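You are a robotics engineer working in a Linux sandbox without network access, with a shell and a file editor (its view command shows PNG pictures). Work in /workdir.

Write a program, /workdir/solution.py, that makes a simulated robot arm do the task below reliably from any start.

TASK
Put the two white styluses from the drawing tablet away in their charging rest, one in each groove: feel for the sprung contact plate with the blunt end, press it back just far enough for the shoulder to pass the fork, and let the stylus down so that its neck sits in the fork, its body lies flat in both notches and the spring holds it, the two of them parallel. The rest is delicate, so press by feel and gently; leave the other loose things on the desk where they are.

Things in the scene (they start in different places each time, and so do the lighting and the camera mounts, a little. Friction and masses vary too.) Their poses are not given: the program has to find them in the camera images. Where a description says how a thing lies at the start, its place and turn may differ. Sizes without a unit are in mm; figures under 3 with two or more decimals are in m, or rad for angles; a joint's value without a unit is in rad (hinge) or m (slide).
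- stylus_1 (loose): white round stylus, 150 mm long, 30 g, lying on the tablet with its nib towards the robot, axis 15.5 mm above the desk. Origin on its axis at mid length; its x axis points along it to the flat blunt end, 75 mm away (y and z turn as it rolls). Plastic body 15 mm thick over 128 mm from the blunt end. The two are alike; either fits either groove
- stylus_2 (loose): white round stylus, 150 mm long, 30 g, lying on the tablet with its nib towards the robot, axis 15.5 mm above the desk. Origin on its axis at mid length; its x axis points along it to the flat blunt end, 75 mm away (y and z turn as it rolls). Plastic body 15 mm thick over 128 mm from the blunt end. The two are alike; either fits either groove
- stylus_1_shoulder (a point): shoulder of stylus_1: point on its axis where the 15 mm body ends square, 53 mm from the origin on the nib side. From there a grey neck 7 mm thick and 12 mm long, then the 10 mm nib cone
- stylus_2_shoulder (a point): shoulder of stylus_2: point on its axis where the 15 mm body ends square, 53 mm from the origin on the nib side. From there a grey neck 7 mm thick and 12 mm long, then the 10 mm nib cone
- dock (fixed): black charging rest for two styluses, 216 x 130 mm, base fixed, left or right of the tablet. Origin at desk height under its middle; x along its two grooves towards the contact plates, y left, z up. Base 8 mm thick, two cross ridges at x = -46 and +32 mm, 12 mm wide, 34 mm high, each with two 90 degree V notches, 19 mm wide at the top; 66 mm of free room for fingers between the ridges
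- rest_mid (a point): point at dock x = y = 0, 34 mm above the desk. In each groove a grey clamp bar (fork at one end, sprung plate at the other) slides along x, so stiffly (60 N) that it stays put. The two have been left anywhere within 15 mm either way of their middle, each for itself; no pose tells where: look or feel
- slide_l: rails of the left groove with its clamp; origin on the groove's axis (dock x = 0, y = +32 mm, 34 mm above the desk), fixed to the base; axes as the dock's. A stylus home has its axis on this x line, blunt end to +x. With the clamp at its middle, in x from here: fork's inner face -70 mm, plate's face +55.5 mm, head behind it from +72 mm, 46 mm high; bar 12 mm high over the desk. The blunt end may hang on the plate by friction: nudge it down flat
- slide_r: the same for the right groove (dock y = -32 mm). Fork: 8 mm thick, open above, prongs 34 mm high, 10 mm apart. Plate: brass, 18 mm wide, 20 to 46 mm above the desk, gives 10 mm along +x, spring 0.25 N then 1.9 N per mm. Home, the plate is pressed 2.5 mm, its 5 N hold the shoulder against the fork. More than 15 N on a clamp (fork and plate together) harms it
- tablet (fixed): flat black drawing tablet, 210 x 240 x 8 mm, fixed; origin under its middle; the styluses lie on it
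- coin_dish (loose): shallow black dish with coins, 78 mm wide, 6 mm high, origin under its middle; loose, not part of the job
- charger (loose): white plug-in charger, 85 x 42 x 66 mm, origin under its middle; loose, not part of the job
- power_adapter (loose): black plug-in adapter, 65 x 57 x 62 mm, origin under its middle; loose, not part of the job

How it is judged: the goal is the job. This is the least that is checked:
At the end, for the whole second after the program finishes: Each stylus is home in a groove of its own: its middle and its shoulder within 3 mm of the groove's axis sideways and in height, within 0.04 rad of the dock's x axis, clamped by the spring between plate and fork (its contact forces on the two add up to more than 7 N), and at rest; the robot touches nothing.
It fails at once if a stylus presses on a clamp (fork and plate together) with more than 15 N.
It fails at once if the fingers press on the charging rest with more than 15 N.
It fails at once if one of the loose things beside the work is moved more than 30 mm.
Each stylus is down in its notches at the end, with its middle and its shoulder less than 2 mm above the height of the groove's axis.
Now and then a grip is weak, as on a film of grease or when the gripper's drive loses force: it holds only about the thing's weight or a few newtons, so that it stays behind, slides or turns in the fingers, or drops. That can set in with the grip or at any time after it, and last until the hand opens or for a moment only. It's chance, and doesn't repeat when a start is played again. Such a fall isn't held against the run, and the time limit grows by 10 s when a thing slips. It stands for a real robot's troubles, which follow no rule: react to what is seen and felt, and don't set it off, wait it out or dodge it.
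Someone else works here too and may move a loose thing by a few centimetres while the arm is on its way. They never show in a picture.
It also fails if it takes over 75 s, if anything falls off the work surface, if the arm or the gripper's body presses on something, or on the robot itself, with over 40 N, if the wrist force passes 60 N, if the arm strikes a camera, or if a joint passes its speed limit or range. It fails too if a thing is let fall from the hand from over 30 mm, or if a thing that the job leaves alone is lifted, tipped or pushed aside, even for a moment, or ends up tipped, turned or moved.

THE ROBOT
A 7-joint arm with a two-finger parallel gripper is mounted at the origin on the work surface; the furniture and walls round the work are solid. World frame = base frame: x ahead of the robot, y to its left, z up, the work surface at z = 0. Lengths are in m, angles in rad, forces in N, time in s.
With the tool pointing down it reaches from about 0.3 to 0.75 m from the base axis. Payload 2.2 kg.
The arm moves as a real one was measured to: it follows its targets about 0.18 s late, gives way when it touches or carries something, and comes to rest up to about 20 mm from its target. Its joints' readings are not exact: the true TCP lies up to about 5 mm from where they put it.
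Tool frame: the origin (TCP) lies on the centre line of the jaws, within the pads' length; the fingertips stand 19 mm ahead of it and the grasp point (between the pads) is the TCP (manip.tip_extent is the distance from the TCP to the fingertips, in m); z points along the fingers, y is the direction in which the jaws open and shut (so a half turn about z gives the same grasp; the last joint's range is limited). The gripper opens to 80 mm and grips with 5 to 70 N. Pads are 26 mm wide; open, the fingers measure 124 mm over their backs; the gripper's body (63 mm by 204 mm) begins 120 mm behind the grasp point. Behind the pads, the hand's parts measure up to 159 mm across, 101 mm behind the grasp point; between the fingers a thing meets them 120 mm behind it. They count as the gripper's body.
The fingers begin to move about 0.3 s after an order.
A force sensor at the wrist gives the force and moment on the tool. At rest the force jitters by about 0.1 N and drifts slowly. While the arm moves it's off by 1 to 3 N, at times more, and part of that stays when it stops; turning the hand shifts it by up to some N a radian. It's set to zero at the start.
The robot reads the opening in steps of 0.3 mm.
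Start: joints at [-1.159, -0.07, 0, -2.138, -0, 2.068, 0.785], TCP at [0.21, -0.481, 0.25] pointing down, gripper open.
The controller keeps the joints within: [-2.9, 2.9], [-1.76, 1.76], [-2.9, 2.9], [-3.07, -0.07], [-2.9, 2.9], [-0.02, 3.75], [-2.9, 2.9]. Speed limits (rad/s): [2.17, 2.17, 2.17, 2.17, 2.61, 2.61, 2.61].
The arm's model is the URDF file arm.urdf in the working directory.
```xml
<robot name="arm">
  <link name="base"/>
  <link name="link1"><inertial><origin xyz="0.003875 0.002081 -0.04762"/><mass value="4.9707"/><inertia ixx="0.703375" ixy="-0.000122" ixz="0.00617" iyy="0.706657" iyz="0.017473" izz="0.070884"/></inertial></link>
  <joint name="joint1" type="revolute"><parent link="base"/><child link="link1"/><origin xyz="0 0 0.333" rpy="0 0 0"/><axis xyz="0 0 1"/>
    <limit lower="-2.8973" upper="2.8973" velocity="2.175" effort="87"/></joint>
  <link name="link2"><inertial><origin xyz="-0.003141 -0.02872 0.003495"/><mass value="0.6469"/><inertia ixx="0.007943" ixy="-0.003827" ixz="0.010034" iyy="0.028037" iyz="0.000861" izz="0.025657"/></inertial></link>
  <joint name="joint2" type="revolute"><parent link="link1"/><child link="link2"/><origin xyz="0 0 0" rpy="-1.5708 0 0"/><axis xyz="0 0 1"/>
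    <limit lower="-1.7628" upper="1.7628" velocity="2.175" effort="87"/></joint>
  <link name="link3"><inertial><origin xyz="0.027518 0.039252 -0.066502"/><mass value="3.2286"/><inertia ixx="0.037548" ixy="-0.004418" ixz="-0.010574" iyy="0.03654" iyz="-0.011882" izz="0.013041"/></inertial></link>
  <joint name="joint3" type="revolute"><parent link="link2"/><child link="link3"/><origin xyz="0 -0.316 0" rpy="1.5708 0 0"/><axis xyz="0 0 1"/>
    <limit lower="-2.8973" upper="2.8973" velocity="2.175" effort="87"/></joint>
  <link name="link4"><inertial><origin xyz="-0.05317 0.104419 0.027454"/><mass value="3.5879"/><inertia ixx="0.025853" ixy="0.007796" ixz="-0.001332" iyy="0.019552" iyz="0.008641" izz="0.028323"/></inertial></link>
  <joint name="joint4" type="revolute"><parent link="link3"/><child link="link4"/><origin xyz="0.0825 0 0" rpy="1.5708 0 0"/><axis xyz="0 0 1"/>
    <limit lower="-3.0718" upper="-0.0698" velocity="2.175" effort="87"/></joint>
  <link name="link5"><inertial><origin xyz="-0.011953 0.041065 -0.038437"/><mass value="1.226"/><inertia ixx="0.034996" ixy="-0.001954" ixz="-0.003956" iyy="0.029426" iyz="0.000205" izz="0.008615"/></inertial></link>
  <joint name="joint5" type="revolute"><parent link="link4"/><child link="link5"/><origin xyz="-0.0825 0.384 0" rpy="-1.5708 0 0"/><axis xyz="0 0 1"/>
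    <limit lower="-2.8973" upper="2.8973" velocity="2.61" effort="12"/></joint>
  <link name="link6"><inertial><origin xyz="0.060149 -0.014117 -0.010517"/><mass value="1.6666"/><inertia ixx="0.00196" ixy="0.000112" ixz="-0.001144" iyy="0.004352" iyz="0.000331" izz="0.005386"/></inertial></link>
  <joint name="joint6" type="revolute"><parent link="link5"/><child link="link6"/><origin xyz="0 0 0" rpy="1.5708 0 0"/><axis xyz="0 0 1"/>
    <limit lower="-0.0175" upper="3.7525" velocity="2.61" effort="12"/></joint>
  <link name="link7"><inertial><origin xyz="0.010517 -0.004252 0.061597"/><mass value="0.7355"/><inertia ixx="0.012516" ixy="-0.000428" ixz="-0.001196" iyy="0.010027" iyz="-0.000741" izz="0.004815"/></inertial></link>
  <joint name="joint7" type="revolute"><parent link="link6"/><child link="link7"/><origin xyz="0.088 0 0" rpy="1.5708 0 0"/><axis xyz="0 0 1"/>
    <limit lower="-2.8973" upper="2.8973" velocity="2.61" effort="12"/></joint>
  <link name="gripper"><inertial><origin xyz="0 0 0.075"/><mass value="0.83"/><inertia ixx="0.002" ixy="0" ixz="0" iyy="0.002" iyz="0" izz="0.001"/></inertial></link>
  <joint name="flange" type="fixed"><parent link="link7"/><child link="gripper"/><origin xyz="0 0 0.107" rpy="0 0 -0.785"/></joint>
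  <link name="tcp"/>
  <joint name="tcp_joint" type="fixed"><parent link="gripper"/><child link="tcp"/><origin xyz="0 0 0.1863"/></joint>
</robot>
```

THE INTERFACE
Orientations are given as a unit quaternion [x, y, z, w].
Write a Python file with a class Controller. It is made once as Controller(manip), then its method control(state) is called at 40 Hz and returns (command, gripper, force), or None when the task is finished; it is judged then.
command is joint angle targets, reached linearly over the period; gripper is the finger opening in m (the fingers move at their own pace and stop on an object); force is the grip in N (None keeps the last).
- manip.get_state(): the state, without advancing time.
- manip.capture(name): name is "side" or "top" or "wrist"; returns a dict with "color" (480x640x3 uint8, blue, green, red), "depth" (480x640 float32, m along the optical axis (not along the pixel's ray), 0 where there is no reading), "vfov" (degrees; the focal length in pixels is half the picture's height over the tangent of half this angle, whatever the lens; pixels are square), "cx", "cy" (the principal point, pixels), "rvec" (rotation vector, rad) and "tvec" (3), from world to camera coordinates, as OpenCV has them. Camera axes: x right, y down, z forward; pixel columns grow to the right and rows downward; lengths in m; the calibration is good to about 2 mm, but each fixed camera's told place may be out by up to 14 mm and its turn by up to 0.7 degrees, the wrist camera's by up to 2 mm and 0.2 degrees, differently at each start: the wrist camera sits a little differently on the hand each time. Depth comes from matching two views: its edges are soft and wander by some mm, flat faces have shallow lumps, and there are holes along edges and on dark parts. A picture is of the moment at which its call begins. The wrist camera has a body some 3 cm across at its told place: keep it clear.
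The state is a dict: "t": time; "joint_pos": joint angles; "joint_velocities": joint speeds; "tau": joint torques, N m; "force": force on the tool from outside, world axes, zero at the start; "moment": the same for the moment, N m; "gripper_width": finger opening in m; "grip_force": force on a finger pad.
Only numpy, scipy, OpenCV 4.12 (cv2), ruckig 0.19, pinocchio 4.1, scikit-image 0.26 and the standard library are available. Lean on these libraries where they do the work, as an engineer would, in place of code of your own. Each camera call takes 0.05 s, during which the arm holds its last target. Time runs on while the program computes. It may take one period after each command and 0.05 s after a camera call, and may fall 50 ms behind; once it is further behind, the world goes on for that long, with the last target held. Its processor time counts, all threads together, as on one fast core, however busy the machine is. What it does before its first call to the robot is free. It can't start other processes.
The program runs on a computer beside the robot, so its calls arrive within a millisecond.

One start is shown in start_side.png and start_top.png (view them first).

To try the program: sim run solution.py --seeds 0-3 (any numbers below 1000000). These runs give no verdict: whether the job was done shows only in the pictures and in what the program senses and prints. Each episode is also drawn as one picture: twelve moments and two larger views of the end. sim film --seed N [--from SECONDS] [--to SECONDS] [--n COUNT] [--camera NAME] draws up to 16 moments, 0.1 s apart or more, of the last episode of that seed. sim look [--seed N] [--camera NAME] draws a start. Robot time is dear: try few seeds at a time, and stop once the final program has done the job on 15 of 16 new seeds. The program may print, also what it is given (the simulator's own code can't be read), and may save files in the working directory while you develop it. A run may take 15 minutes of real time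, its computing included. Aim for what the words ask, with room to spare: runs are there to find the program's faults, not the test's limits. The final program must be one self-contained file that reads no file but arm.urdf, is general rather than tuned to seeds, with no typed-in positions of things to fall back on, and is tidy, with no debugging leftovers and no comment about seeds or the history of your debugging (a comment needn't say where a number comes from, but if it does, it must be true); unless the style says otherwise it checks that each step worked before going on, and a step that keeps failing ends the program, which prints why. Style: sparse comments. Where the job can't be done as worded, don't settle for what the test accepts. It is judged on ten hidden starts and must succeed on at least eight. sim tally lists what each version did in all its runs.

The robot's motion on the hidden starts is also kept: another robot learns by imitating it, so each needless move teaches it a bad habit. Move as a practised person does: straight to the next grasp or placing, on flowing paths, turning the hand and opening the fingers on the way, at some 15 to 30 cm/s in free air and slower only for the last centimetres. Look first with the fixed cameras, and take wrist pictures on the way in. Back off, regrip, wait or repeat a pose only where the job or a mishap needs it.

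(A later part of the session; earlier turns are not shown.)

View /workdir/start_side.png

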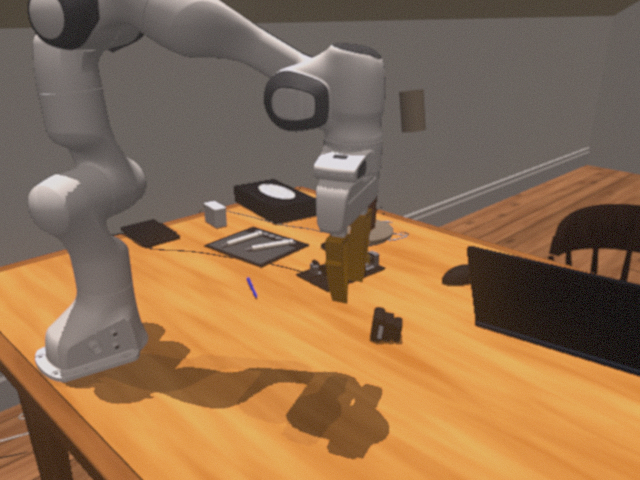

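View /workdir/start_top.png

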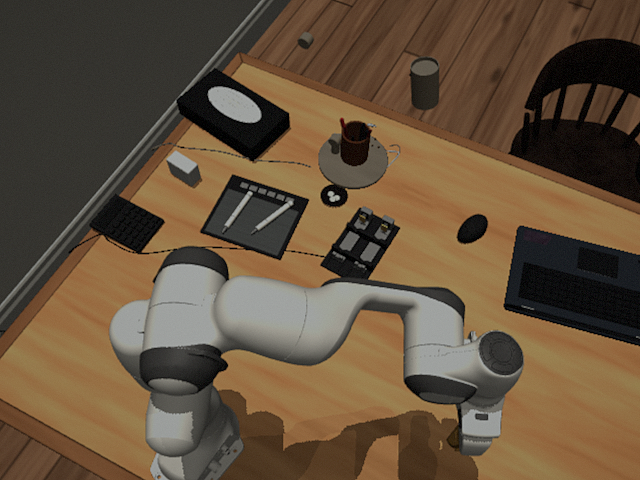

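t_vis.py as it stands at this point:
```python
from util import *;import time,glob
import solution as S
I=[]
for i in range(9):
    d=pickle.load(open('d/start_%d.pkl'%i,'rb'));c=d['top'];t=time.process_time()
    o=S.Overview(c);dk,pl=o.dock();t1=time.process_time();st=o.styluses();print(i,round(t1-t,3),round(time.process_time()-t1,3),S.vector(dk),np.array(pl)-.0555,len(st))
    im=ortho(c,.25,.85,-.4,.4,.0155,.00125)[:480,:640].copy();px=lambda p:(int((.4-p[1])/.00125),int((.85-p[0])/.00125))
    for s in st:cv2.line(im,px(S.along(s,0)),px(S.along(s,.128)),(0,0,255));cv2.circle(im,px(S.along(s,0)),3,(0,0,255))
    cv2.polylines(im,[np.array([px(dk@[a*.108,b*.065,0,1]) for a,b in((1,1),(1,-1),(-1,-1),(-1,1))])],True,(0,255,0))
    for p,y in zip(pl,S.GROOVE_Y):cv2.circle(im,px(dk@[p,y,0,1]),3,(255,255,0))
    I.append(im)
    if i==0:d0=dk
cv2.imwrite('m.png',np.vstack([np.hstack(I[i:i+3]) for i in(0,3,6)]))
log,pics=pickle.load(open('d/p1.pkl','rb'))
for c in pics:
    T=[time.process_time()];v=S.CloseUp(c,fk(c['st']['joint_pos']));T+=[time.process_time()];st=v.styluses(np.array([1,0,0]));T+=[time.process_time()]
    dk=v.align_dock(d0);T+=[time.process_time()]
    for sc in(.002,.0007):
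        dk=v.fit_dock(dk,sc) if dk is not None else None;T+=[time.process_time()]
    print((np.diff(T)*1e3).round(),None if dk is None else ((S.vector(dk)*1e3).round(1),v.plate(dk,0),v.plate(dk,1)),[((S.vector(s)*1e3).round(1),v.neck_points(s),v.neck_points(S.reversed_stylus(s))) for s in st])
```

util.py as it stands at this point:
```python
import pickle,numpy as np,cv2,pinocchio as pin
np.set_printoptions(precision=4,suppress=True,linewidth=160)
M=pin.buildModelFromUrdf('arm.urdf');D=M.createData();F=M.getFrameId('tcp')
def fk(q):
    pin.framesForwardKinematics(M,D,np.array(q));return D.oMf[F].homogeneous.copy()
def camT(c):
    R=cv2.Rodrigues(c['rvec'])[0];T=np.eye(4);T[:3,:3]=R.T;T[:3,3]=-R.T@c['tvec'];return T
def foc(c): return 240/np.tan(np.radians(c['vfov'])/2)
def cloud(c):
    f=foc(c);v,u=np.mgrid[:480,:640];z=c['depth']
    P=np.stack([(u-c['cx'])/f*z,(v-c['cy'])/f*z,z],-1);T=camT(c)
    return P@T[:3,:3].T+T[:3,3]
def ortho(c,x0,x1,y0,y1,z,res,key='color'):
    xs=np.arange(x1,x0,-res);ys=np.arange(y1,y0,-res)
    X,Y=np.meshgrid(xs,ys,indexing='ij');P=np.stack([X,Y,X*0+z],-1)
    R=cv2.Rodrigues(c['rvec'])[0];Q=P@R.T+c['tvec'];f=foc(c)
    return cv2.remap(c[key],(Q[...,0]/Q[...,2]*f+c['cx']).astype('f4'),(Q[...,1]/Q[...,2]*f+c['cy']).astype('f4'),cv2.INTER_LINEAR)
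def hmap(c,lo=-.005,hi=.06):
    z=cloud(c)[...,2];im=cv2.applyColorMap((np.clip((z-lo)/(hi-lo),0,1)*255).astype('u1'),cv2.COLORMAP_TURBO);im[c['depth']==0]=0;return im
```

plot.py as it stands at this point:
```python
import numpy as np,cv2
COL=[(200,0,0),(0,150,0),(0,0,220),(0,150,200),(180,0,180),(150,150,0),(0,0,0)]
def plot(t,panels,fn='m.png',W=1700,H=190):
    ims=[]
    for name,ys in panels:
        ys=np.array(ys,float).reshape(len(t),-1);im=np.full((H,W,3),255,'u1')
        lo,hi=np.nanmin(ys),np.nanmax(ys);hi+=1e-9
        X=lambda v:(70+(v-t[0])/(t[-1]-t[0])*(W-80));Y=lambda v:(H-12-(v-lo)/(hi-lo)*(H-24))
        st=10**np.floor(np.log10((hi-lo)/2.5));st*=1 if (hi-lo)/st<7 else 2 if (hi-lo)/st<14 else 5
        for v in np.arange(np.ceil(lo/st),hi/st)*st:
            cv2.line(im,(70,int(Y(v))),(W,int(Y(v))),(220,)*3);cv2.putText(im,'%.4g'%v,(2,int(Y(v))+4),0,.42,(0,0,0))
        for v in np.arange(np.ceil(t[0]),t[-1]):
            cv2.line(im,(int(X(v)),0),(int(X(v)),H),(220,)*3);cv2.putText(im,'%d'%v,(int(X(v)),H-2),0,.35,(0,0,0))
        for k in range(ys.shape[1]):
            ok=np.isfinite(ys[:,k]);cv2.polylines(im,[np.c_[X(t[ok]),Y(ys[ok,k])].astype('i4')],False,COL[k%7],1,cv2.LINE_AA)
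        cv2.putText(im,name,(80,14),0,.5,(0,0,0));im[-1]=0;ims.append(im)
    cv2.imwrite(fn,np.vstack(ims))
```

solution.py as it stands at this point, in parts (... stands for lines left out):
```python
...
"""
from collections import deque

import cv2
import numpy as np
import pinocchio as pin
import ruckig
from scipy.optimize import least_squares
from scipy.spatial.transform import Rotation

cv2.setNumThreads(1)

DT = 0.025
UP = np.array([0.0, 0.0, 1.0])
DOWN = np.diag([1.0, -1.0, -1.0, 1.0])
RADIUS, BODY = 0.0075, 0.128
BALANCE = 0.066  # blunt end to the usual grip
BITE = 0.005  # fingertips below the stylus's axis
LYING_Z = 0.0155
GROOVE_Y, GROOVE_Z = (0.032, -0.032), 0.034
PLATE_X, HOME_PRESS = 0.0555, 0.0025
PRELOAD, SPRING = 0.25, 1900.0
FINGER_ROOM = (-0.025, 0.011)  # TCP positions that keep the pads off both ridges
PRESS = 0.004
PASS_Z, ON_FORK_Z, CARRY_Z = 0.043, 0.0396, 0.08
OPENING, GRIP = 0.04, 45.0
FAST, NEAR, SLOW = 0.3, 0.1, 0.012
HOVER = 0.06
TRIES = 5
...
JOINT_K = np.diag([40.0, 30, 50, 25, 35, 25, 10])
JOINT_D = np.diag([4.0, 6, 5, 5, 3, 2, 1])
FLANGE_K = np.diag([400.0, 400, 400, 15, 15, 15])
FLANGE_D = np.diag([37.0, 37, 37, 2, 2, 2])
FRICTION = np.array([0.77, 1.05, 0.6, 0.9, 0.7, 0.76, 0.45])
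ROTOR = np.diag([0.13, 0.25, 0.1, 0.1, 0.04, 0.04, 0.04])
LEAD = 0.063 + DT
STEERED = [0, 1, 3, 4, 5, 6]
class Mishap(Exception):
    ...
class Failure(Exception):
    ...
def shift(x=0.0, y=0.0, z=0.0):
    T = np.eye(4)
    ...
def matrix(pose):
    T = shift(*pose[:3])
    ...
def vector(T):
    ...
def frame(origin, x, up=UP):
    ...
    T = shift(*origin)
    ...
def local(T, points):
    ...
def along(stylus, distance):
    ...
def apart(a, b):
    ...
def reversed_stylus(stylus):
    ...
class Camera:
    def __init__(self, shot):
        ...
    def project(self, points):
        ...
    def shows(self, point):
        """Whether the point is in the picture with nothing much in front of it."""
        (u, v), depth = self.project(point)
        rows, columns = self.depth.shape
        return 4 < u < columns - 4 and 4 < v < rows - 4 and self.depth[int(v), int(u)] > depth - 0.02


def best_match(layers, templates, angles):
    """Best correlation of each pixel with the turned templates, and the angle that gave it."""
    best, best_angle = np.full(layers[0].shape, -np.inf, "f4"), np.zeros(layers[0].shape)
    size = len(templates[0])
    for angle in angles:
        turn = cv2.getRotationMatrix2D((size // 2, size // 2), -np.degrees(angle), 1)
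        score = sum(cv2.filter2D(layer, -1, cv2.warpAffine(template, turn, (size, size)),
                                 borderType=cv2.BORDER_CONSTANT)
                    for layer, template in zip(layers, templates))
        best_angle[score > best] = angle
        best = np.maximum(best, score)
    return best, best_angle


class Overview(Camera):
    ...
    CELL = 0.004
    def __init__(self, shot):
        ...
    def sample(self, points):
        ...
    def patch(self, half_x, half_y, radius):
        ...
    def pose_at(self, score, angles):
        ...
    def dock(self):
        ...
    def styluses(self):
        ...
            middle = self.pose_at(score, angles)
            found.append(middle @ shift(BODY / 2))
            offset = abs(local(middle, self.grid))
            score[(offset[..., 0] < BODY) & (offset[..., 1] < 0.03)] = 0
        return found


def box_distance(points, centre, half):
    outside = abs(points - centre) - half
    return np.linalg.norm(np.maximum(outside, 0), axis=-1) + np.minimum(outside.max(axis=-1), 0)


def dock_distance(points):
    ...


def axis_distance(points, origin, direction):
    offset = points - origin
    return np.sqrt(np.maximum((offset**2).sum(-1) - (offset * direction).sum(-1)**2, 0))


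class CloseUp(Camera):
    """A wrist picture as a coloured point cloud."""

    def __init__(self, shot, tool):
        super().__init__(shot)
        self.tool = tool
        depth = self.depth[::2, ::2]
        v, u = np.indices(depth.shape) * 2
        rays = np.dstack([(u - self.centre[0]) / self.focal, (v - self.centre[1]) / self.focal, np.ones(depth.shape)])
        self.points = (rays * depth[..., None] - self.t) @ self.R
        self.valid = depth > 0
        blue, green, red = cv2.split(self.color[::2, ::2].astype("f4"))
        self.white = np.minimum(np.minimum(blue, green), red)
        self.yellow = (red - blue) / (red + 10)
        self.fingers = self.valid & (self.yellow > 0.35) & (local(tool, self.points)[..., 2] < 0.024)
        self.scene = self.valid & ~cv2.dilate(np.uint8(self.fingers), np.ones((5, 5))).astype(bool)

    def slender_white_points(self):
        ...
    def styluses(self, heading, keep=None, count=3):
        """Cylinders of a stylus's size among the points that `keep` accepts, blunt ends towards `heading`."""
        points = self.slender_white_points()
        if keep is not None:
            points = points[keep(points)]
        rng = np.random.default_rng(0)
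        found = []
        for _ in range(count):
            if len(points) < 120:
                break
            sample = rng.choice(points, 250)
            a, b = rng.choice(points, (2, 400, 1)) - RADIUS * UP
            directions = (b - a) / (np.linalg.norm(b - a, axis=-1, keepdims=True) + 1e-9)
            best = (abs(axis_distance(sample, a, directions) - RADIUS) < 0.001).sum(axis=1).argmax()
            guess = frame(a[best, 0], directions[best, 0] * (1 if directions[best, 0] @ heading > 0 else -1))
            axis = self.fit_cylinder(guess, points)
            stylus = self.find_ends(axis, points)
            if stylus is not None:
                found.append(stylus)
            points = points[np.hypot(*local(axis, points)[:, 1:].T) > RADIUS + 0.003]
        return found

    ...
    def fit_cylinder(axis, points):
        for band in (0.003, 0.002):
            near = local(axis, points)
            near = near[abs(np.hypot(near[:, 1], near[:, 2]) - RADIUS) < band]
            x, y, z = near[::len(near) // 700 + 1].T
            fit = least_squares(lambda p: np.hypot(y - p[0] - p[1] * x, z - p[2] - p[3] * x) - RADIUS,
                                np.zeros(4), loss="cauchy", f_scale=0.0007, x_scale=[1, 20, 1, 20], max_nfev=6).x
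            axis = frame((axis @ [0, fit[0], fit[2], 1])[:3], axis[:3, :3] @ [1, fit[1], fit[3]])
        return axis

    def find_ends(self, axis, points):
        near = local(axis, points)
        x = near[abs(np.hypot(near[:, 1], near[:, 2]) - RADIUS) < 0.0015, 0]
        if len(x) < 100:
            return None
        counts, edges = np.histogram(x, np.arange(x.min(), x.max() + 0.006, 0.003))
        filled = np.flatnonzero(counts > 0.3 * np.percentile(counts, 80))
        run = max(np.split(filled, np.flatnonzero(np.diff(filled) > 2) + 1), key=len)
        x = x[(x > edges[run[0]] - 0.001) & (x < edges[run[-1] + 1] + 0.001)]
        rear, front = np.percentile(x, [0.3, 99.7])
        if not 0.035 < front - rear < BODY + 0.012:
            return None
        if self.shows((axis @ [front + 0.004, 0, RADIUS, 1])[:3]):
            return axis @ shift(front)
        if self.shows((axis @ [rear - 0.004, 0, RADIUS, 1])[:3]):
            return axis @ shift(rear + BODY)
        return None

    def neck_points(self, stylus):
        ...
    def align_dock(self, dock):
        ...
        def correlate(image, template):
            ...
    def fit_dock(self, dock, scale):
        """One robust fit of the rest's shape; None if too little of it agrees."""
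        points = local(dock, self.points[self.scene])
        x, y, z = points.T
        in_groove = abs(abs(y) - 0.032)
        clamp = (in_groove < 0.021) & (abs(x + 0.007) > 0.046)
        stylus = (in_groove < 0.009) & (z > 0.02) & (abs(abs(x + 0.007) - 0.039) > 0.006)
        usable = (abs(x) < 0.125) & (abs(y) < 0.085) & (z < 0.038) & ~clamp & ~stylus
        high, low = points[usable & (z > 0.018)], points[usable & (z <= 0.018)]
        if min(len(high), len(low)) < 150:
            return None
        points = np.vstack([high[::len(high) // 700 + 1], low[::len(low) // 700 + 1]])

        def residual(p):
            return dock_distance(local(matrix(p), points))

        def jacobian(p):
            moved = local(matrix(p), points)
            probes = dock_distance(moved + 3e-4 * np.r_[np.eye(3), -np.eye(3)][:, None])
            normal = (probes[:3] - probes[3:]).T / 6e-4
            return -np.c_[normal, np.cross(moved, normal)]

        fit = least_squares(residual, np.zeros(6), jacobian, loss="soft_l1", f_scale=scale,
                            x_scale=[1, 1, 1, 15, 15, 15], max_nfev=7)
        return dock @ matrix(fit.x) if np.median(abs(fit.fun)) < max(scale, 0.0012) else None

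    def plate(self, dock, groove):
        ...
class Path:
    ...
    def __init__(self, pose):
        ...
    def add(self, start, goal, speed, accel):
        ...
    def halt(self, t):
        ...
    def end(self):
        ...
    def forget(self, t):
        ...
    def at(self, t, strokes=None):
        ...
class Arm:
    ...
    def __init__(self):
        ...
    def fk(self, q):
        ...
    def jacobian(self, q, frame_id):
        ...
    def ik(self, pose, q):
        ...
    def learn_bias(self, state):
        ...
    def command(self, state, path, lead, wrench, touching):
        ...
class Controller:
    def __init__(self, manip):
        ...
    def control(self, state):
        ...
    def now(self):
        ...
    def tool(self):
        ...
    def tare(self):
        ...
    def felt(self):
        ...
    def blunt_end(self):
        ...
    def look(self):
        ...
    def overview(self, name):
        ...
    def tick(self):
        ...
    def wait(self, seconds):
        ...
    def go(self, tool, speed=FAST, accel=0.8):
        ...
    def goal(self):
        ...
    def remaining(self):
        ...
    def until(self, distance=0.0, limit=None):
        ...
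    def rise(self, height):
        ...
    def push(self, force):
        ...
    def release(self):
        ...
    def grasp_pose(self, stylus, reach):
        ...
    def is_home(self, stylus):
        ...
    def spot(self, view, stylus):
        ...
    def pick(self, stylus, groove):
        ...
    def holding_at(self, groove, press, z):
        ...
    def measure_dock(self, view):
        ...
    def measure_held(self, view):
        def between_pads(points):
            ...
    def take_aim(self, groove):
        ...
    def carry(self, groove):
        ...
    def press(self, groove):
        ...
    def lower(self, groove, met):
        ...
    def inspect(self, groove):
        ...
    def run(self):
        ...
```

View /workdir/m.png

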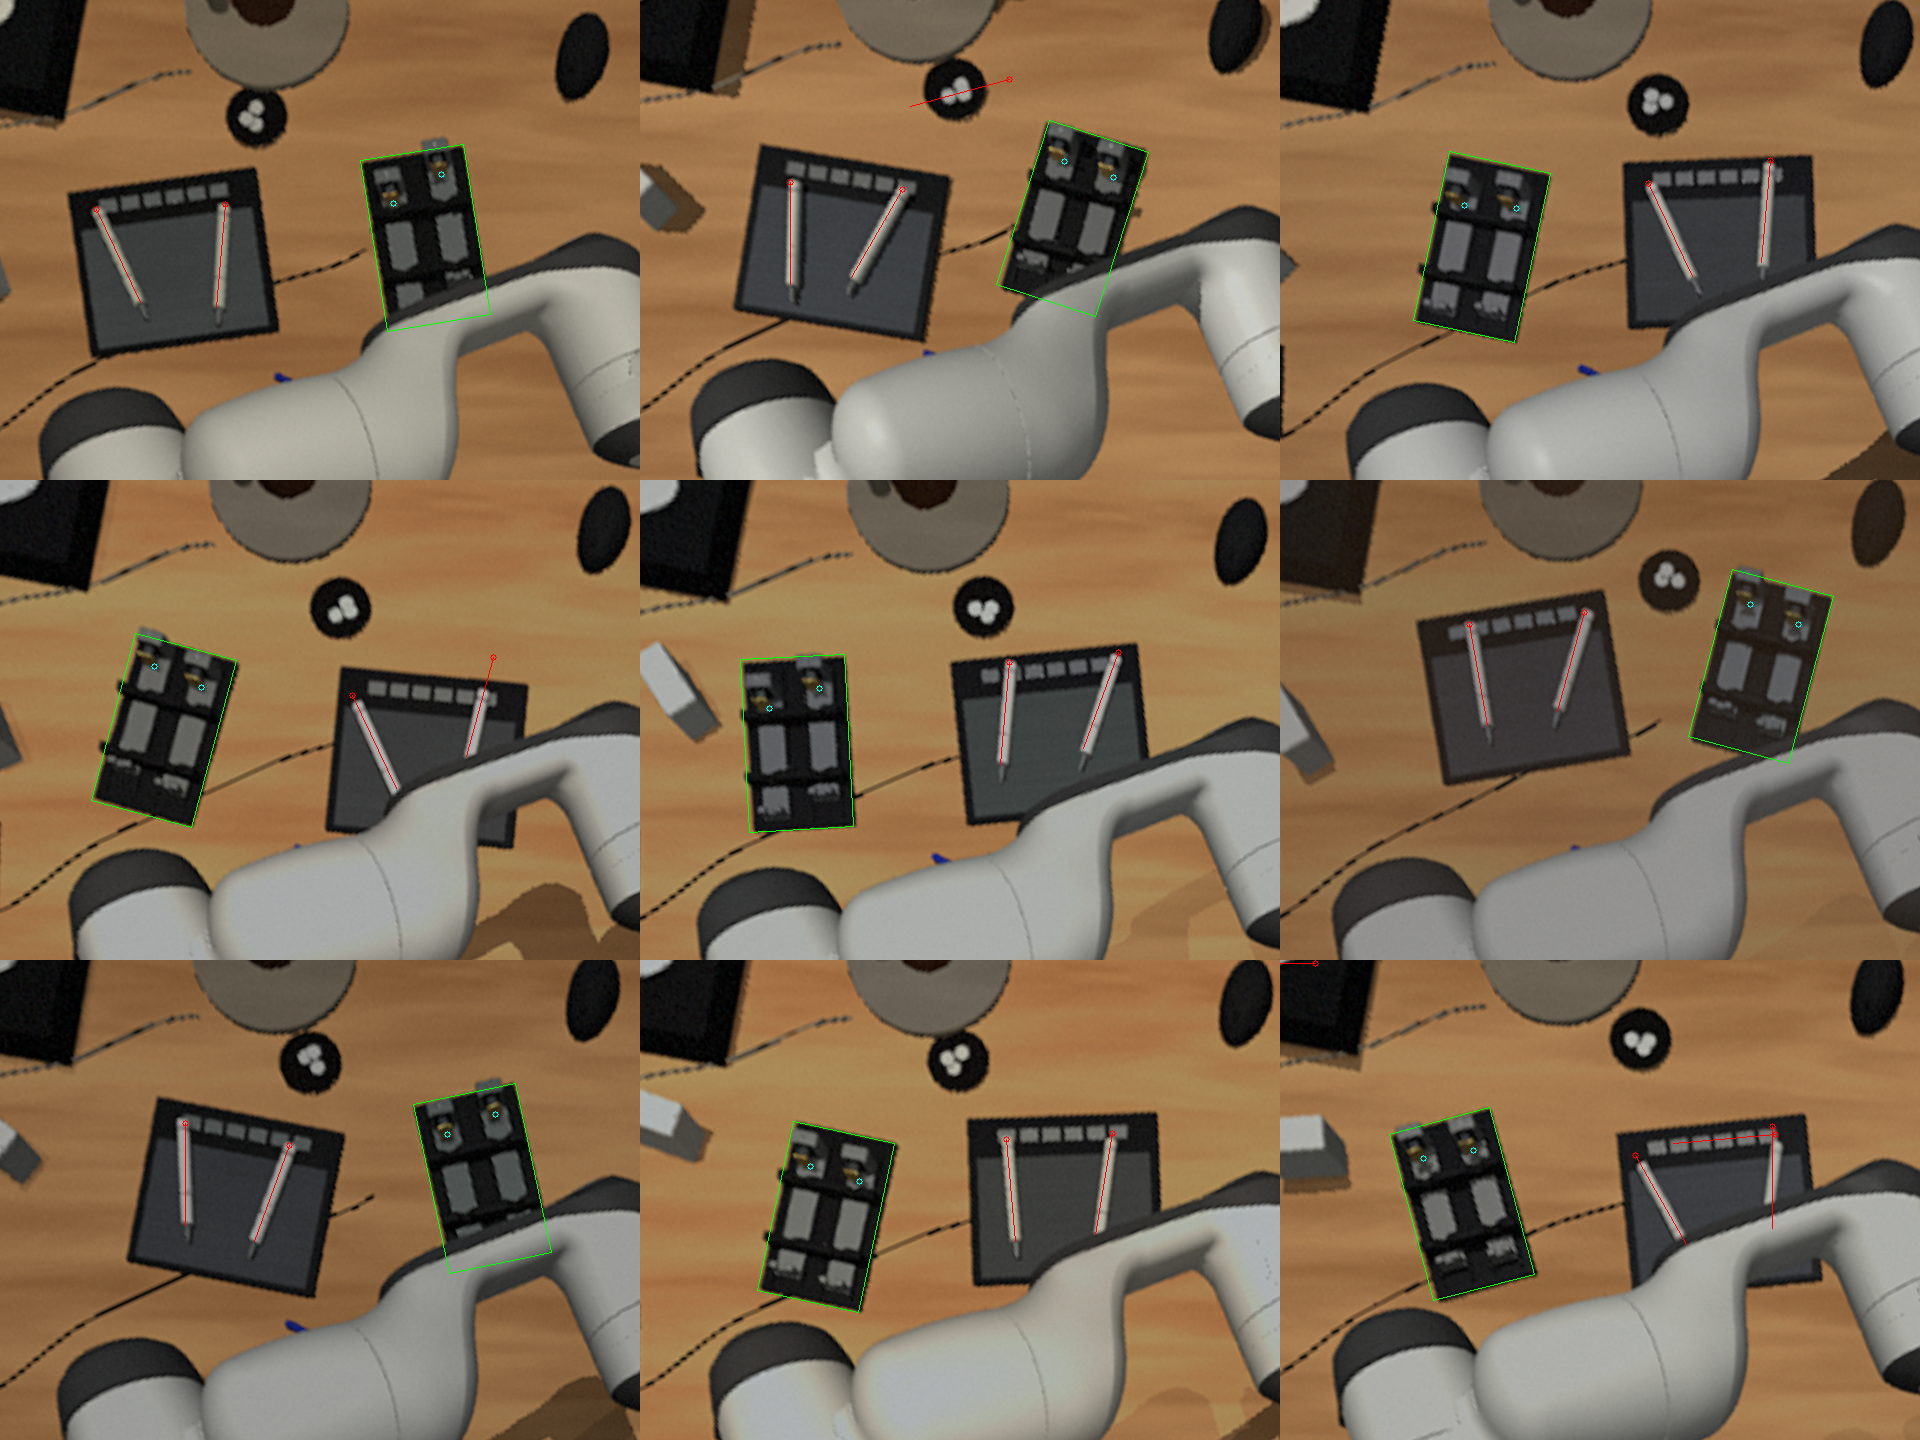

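```bash
cd /workdir; python - <<'E'
s=open('solution.py').read()
a=s.index('def best_match');b=s.index('def box_distance')
s=s[:a]+'''CELL = 0.005
MAP_X, MAP_Y = np.meshgrid(0.15 + CELL * np.arange(144), -0.6 + CELL * np.arange(240))
MAP = np.dstack([MAP_X, MAP_Y, np.full_like(MAP_X, LYING_Z)])


class Pattern:
    """Layered templates, matched against the map of the desk at every turn."""
    HALF = 32

    def __init__(self, templates, step):
        self.angles = np.radians(np.arange(-90, 90, step))
        self.spectra = [[self.spectrum(template, angle) for template in templates] for angle in self.angles]

    @classmethod
    def box(cls, half_x, half_y):
        y, x = (np.indices((2 * cls.HALF + 1,) * 2) - cls.HALF) * CELL
        return np.clip((half_x - abs(x)) / CELL + 0.5, 0, 1) * np.clip((half_y - abs(y)) / CELL + 0.5, 0, 1)

    def spectrum(self, template, angle):
        turn = cv2.getRotationMatrix2D((self.HALF, self.HALF), -np.degrees(angle), 1)
        turned = cv2.warpAffine(np.float32(template), turn, MAP_X.shape[::-1])
        return fft.rfft2(np.roll(turned, -self.HALF, (0, 1))).conj()

    def scores(self, layers):
        layers = [fft.rfft2(np.float32(layer)) for layer in layers]
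        return np.array([fft.irfft2(sum(a * b for a, b in zip(layers, spectra))) for spectra in self.spectra])

    def best(self, scores):
        turn, row, column = np.unravel_index(scores.argmax(), scores.shape)
        return matrix(np.r_[MAP[row, column], 0, 0, self.angles[turn]])


def contrast(inner, outer):
    return inner / inner.sum() - outer / outer.sum()


SLAB = Pattern.box(0.108, 0.065)
BARS = Pattern.box(0.033, 0.047) - Pattern.box(0.033, 0.017)
DOCK_PATTERN = Pattern([contrast(Pattern.box(0.128, 0.085) - SLAB, SLAB),
                        2 * contrast(BARS, Pattern.box(0.045, 0.062) - BARS)], 3)
STYLUS_PATTERN = Pattern([contrast(Pattern.box(0.06, 0.005), Pattern.box(0.06, 0.02) - Pattern.box(0.06, 0.01))], 5)


class Overview(Camera):
    """A fixed camera's picture, resampled to the map of the desk."""

    def __init__(self, shot):
        super().__init__(shot)
        color, self.open = self.sample(MAP)
        warmth = color[..., 2] - color[..., 0]
        self.desk = np.clip(3 * warmth / np.median(warmth[self.open]) - 1.3, -1, 1) * self.open
        self.white = color.min(axis=2) / np.median(color[self.open][:, 2])

    def sample(self, points):
        pixels, expected = self.project(points)
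        pixels = pixels.astype("f4")
        depth = cv2.remap(self.depth, pixels, None, cv2.INTER_NEAREST)
        unhidden = cv2.morphologyEx(np.uint8(abs(depth - expected) < 0.06), cv2.MORPH_CLOSE, np.ones((3, 3)))
        return cv2.remap(self.color, pixels, None, cv2.INTER_LINEAR).astype("f4"), unhidden > 0

    def dock(self):
        """The rest's pose and its plates' positions: a dark slab with two grey bars and brass at one end."""
        scores = DOCK_PATTERN.scores([self.desk, np.minimum(self.white, 0.6) * (self.desk < 0)])
        if scores.max() < 1.2:
            return None
        options = []
        for yaw in (0, np.pi):
            dock = DOCK_PATTERN.best(scores) @ matrix(np.r_[0, 0, -LYING_Z, 0, 0, yaw]) @ shift(0.005)
            xs = PLATE_X + np.arange(-0.02, 0.02, 0.001)
            brass = []
            for groove_y in GROOVE_Y:
                x, y = np.meshgrid(xs, groove_y + np.arange(-0.008, 0.009, 0.002))
                color, _ = self.sample(np.dstack([x, y, np.full_like(x, 0.042)]) @ dock[:3, :3].T + dock[:3, 3])
                brass.append((color[..., 2] - color[..., 0]).mean(axis=0))
            options.append((np.ptp(brass, axis=1).min(), dock, [xs[profile.argmax()] for profile in brass]))
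        return max(options, key=lambda option: option[0])[1:]

    def styluses(self):
        """The two clearest white bars, taken to have their nibs towards the robot."""
        thin = cv2.morphologyEx(self.white, cv2.MORPH_TOPHAT, np.ones((6, 6))) > 0.25
        layer = np.clip((self.white - 0.6) / 0.4, 0, 1) * thin * cv2.erode(np.uint8(self.open), np.ones((3, 3)))
        scores = STYLUS_PATTERN.scores([layer])
        found = []
        while scores.max() > 0.2 and len(found) < 2:
            middle = STYLUS_PATTERN.best(scores)
            found.append(middle @ shift(BODY / 2))
            offset = abs(local(middle, MAP))
            scores[:, (offset[..., 0] < BODY) & (offset[..., 1] < 0.03)] = 0
        return found


'''+s[b:]
s=s.replace('from scipy.optimize','from scipy import fft\nfrom scipy.optimize')
a=s.index('def box_distance');b=s.index('class CloseUp')
s=s[:a]+'''def box_distance(x, y, z):
    """Signed distance to a box, from the distances past its three pairs of faces."""
    outside = np.sqrt(np.maximum(x, 0)**2 + np.maximum(y, 0)**2 + np.maximum(z, 0)**2)
    return outside + np.minimum(np.maximum(np.maximum(x, y), z), 0)


def dock_distance(points):
    """Signed distance to the desk and the fixed parts of the rest, in the rest's frame."""
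    x, y, z = points[..., 0], abs(points[..., 1]), points[..., 2]
    ridges = box_distance(abs(abs(x + 0.007) - 0.039) - 0.006, y - 0.061, z - 0.034)
    notches = (z - GROOVE_Z - abs(y - 0.032)) / np.sqrt(2) + RADIUS
    base = box_distance(abs(x) - 0.108, y - 0.065, z - 0.008)
    bars = box_distance(abs(x) - 0.07, abs(y - 0.032) - 0.02, z - 0.012)
    return np.minimum.reduce([z, base, bars, np.maximum(ridges, notches)])


def axis_distances(points, origins, directions):
    """Distance of every point from every line."""
    ahead = points @ directions.T - (origins * directions).sum(axis=1)
    return np.sqrt(np.maximum(cdist(points, origins, "sqeuclidean") - ahead**2, 0))


'''+s[b:]
s=s.replace('from scipy.spatial.transform','from scipy.spatial.distance import cdist\nfrom scipy.spatial.transform')
s=s.replace('''            sample = rng.choice(points, 250)
            a, b = rng.choice(points, (2, 400, 1)) - RADIUS * UP''','''            sample = rng.choice(points, 200)
            a, b = rng.choice(points, (2, 400)) - RADIUS * UP''')
s=s.replace('''(abs(axis_distance(sample, a, directions) - RADIUS) < 0.001).sum(axis=1).argmax()
            guess = frame(a[best, 0], directions[best, 0] * (1 if directions[best, 0] @ heading > 0 else -1))''','''(abs(axis_distances(sample, a, directions) - RADIUS) < 0.001).sum(axis=0).argmax()
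            guess = frame(a[best], directions[best] * (1 if directions[best] @ heading > 0 else -1))''')
s=s.replace('''            fit = least_squares(lambda p: np.hypot(y - p[0] - p[1] * x, z - p[2] - p[3] * x) - RADIUS,
                                np.zeros(4), loss="cauchy", f_scale=0.0007, x_scale=[1, 20, 1, 20], max_nfev=6).x
''','''            fit = leastsq(lambda p: soften(np.hypot(y - p[0] - p[1] * x, z - p[2] - p[3] * x) - RADIUS, 0.0007),
                          np.zeros(4), xtol=1e-2, ftol=1e-3, full_output=True, maxfev=30)[0]
''')
s=s.replace('''def axis_distances''','''def soften(residuals, scale):
    """Shrinks outliers, for fitting by least squares."""
    return scale * np.arcsinh(residuals / scale)


def axis_distances''')
s=s.replace('import least_squares','import least_squares, leastsq')
s=s.replace('''        self.fingers = self.valid & (self.yellow > 0.35) & (local(tool, self.points)[..., 2] < 0.024)
        self.scene = self.valid & ~cv2.dilate(np.uint8(self.fingers), np.ones((5, 5))).astype(bool)''','''        in_tool = local(tool, self.points)
        fingers = (self.yellow > 0.35) & (in_tool[..., 2] < 0.024) & (abs(in_tool[..., 0]) < 0.03)
        self.scene = (depth > 0) & (cv2.dilate(np.uint8(fingers), np.ones((5, 5))) == 0)''').replace('        self.valid = depth > 0\n','')
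s=s.replace('''        x = near[abs(np.hypot(near[:, 1], near[:, 2]) - RADIUS) < 0.0015, 0]
        if len(x) < 100:''','''        x, y, _ = near[abs(np.hypot(near[:, 1], near[:, 2]) - RADIUS) < 0.0015].T
        if len(x) < 100 or min(np.mean(y > 0.002), np.mean(y < -0.002)) < 0.08:''')
s=s.replace('max_nfev=7','max_nfev=5')
open('solution.py','w').write(s)
E
OMP_NUM_THREADS=1 python t_vis.py
cat > devtail.py <<'E'

import pickle,glob,time,traceback
_C=Controller
def _wrap(name):
    f=getattr(_C,name)
    def g(self,*a,**k):
        self.ev(name)
        try:
            r=yield from f(self,*a,**k)
        except Mishap as m:
            self.ev(name+' MISHAP '+str(m));raise
        if name=='take_aim': self.ev('  aim %s dock %s plates %s held %s'%(r,(vector(self.dock)*1e3).round(1),(np.array(self.plates)*1e3).round(1),(vector(DOWN@self.held)*1e3).round(1)))
        if name in('press','lower'): self.ev('  %s -> %s F %s blunt %s'%(name,r,self.felt().round(1),((self.blunt_end()-[self.plates[a[0]],GROOVE_Y[a[0]],GROOVE_Z])*1e3).round(1)))
        if name=='inspect' and r[0] is not None:
            o=np.array([self.plates[a[0]],GROOVE_Y[a[0]],GROOVE_Z])
            self.ev('  INSPECT blunt %s shoulder %s plate %s'%(((local(self.dock,along(r[0],0))-o)*1e3).round(1),((local(self.dock,along(r[0],BODY))-o)*1e3).round(1),r[1] and round((r[1]-o[0])*1e3,1)))
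        return r
    return g
class Controller(_C):
    def __init__(s,m):
        np.set_printoptions(suppress=True,linewidth=200)
        s.log=[];s.pics=[];s.evs=[]
        class M:
            tip_extent=m.tip_extent
            def get_state(_):return m.get_state()
            def capture(_,n):
                st=m.get_state();c=m.capture(n);s.pics.append(dict(c,st=st,name=n,dock=s.dock));return c
        super().__init__(M())
    def ev(s,x):
        s.evs.append('%.2f %s'%(s.now,x))
    def control(s,st):
        t=time.process_time()
        try:r=super().control(st)
        except Exception:
            s.evs.append(traceback.format_exc());r=None
        if r is None:
            fn='d/run_%d.pkl'%len(glob.glob('d/run_*.pkl'));pickle.dump((s.log,s.pics,s.evs),open(fn,'wb'));print(fn);print('\n'.join(s.evs));return
        s.log.append(dict(st=st,cmd=r[0],ref=s.path.at(st['t']),w=s.wrench.copy(),dock=s.dock,held=s.held,zero=s.zero,plates=list(s.plates),cpu=time.process_time()-t,bias=s.arm.bias.copy(),open=r[1]))
        return r
for n in 'pick carry take_aim press lower release inspect search put_back nudge lay_down'.split():
    if hasattr(_C,n):setattr(Controller,n,_wrap(n))
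E
cat > show.py <<'E'
from util import *;from plot import *;import sys,solution as S
log,pics,evs=pickle.load(open('d/run_%s.pkl'%sys.argv[1],'rb'))
if len(sys.argv)>2: log=[l for l in log if float(sys.argv[2])<l['st']['t']<float(sys.argv[3])]
t=np.array([l['st']['t'] for l in log]);P=np.array([S.vector(fk(l['st']['joint_pos'])@S.DOWN) for l in log]);R=np.array([l['ref'] for l in log])
dk=log[-1]['dock'];F=np.array([(l['st']['force']-l['zero'])@dk[:3,:3] for l in log]);W=np.array([-l['w'][:3]@dk[:3,:3] for l in log])
B=np.array([S.local(l['dock'],(fk(l['st']['joint_pos'])@l['held'])[:3,3]) if l['held'] is not None else [np.nan]*3 for l in log])
g=(B[:,1]<0)*1;B-=np.array([[l['plates'][k],S.GROOVE_Y[k],.034] for l,k in zip(log,g)])
V=np.linalg.norm(np.gradient(P[:,:3],t,axis=0),axis=1)
plot(t,[('speed, z',np.c_[V,P[:,2]]),('pos err',np.clip((P-R)[:,:3]@dk[:3,:3]*1e3,-4,4)),('rot err',np.clip((P-R)[:,3:]*1e3,-15,15)),('force, ff',np.c_[F,W]),('blunt',np.clip(B*1e3,-8,12)),('width, grip, cpu',[[min(l['st']['gripper_width']*1e3,50),l['st']['grip_force'],min(l['cpu']*1e3,100)] for l in log]),('moment',[l['st']['moment']@dk[:3,:3] for l in log])])
E
cat > r.sh <<'E'
cat solution.py devtail.py > dev.py; sim run dev.py --seeds $1
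E
sh r.sh 1; python show.py 0
```

View /workdir/m.png

```text
0 0.214 0.027 [ 0.5549 -0.1342  0.      0.      0.      0.1571] [-0.012  0.015] 2
1 0.045 0.019 [ 0.5798 -0.1415  0.      0.      0.     -0.3142] [0.003 0.003] 2
2 0.039 0.019 [ 0.5399  0.149   0.      0.      0.     -0.2094] [-0.009  0.   ] 2
3 0.04 0.019 [ 0.5398  0.1937  0.      0.      0.     -0.2618] [0.015 0.003] 2
4 0.039 0.019 [0.525  0.2053 0.     0.     0.     0.0524] [-0.017  0.003] 2
5 0.04 0.02 [ 0.6198 -0.2013  0.      0.      0.     -0.2618] [0.01  0.001] 2
6 0.042 0.02 [ 0.5799 -0.204   0.      0.      0.      0.2094] [0.001 0.012] 2
7 0.042 0.019 [ 0.5349  0.164   0.      0.      0.     -0.2094] [-0.007 -0.012] 2
8 0.04 0.018 [0.5498 0.1713 0.     0.     0.     0.2618] [ 0.004 -0.003] 2
[222.  25.  33.  22.  20.] (array([ 565.7, -153.3,    2.3,  -11.8,    4.8,  164.2]), np.float64(0.04322025377913071), None) []
[69. 11. 24. 19. 18.] (array([ 565.7, -153.3,    2.3,  -11.4,    4.3,  162.7]), np.float64(0.04290680806893385), None) []
[20. 17. 31. 17. 18.] (array([ 566.5, -151.1,    2.7,   -9.2,    3.4,  160.7]), np.float64(0.043096586528475866), np.float64(0.06916267049715563)) []
[ 9. 21. 32. 14. 13.] (array([ 566.9, -150.3,    3. ,   -8.3,    2.2,  165.6]), np.float64(0.04339573725129486), np.float64(0.06970713446339388)) []
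[ 7. 20. 30. 18. 20.] (array([ 566.8, -150.2,    3. ,   -8.7,    2.6,  165.4]), np.float64(0.04346829400819198), np.float64(0.06997063379816985)) []
[ 9. 22. 34. 19. 21.] (array([ 567. , -150.3,    3. ,   -8.5,    2.2,  165.2]), np.float64(0.04306562343767259), np.float64(0.06944937665566885)) []
[ 8. 23. 32. 18. 20.] (array([ 566.9, -150.1,    3.1,   -7.6,    2.5,  165.7]), np.float64(0.04350659898945891), np.float64(0.06954096027659648)) []
[ 9. 21. 28. 11. 18.] (array([ 567. , -150.2,    3. ,   -8.3,    2.8,  165.2]), np.float64(0.04317364107699919), np.float64(0.06961634306628924)) [(array([588.1,  63. ,   0.8,   0. ,  16. ,  65.5]), np.int64(3), np.int64(0))]
[ 9. 22. 26. 14. 20.] (array([ 566.9, -150.2,    2.9,   -8.6,    2. ,  166.7]), np.float64(0.04305243475451807), np.float64(0.06986976737909621)) []
[ 9. 22. 31. 18. 18.] (array([ 567. , -150.4,    3. ,   -8. ,    2.1,  167.9]), np.float64(0.04338541500058738), np.float64(0.06961260765554161)) []
[ 9. 21. 31. 15. 12.] (array([ 566.8, -152.9,    4.2,   -7.7,   -0. ,  164.7]), np.float64(0.042970865156337724), None) [(array([601.6, 259.6,  15.6,   0. ,   0.9, 427.3]), np.int64(34), np.int64(0)), (array([606. , 100.8,  17.1,   0. ,  -2.1, -55.1]), np.int64(25), np.int64(0))]
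[ 9. 20. 24.  3.  0.] None [(array([600. , 261.3,  16.9,  -0. ,   0.8, 431.7]), np.int64(51), np.int64(1)), (array([605.6, 102.3,  18.1,  -0. ,  -2. , -58.6]), np.int64(47), np.int64(0))]
[ 8. 23. 23.  3.  0.] None [(array([606. , 104. ,  18.3,   0. ,  -3.7, -49.8]), np.int64(64), np.int64(0))]
seed 1: ran (23.67 s)
  peaks (forces smoothed over 0.04 s; joint_speed as a share of its limit): {'wrist_N': 10.47, 'joint_speed': 0.33}
  printed:
    d/run_0.pkl
    0.07 pick
    4.17 carry
    5.53 take_aim
    5.65   aim True dock [ 567.  -150.3    3.2   -8.1    2.   165.5] plates [43.5 69.8] held [ 73.7   3.  -13.6   0.    1.1  -3.4]
    5.97 take_aim
    6.10   aim True dock [ 566.5 -150.2    2.5   -8.4    3.   163.8] plates [43.5 70.5] held [ 74.3   2.8 -13.6  -0.    1.2  -4.4]
    6.78 take_aim
    6.90   aim True dock [ 566.7 -149.9    2.5   -8.2    2.5  165.1] plates [43.5 69.9] held [ 73.7   3.  -13.7  -0.    1.2  -3.3]
    7.00 press
    8.60   press -> 3.978847029719939e-05 F [-7.4  0.7 -0.1] blunt [ 3.7 -0.2  9.1]
    8.60 lower
    10.72   lower -> None F [-4.   0.6  4.6] blunt [ 3.2  0.2 -0.1]
    10.72 release
    11.50 inspect
    11.62   INSPECT blunt [ 2.  -0.4 -0.1] shoulder [-126.    -0.3   -0.2] plate 2.4
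    11.62 pick
    14.78 carry
    16.40 take_aim
    16.52   aim True dock [ 566.7 -150.7    3.6   -9.6    1.1  170.2] plates [43.8 69.9] held [ 60.2   2.9 -13.6   0.    0.2  -3.8]
    16.70 take_aim
    16.82   aim True dock [ 566.7 -150.7    3.    -9.     3.   164.8] plates [43.2 69.9] held [ 60.2   3.1 -13.5   0.    0.   -1.7]
    17.50 take_aim
    17.62   aim True dock [ 566.9 -150.2    2.9   -8.4    2.9  169.9] plates [43.4 69.9] held [ 60.3   3.2 -13.7   0.    0.6   0.5]
    17.73 press
    19.05   press -> 7.131750672234676e-05 F [-7.3  0.5  0.2] blunt [ 3.8 -0.3  9.1]
    19.05 lower
    21.18   lower -> None F [-4.5  0.6  5.5] blunt [3.5 0.1 0.4]
    21.18 release
    21.95 inspect
    22.07   INSPECT blunt [ 1.6 -0.1  0.5] shoulder [-126.4   -0.2    0. ] plate 2.3
seed 1 drawn, picture: /workdir/pics/film_11_1.png
1 run
```

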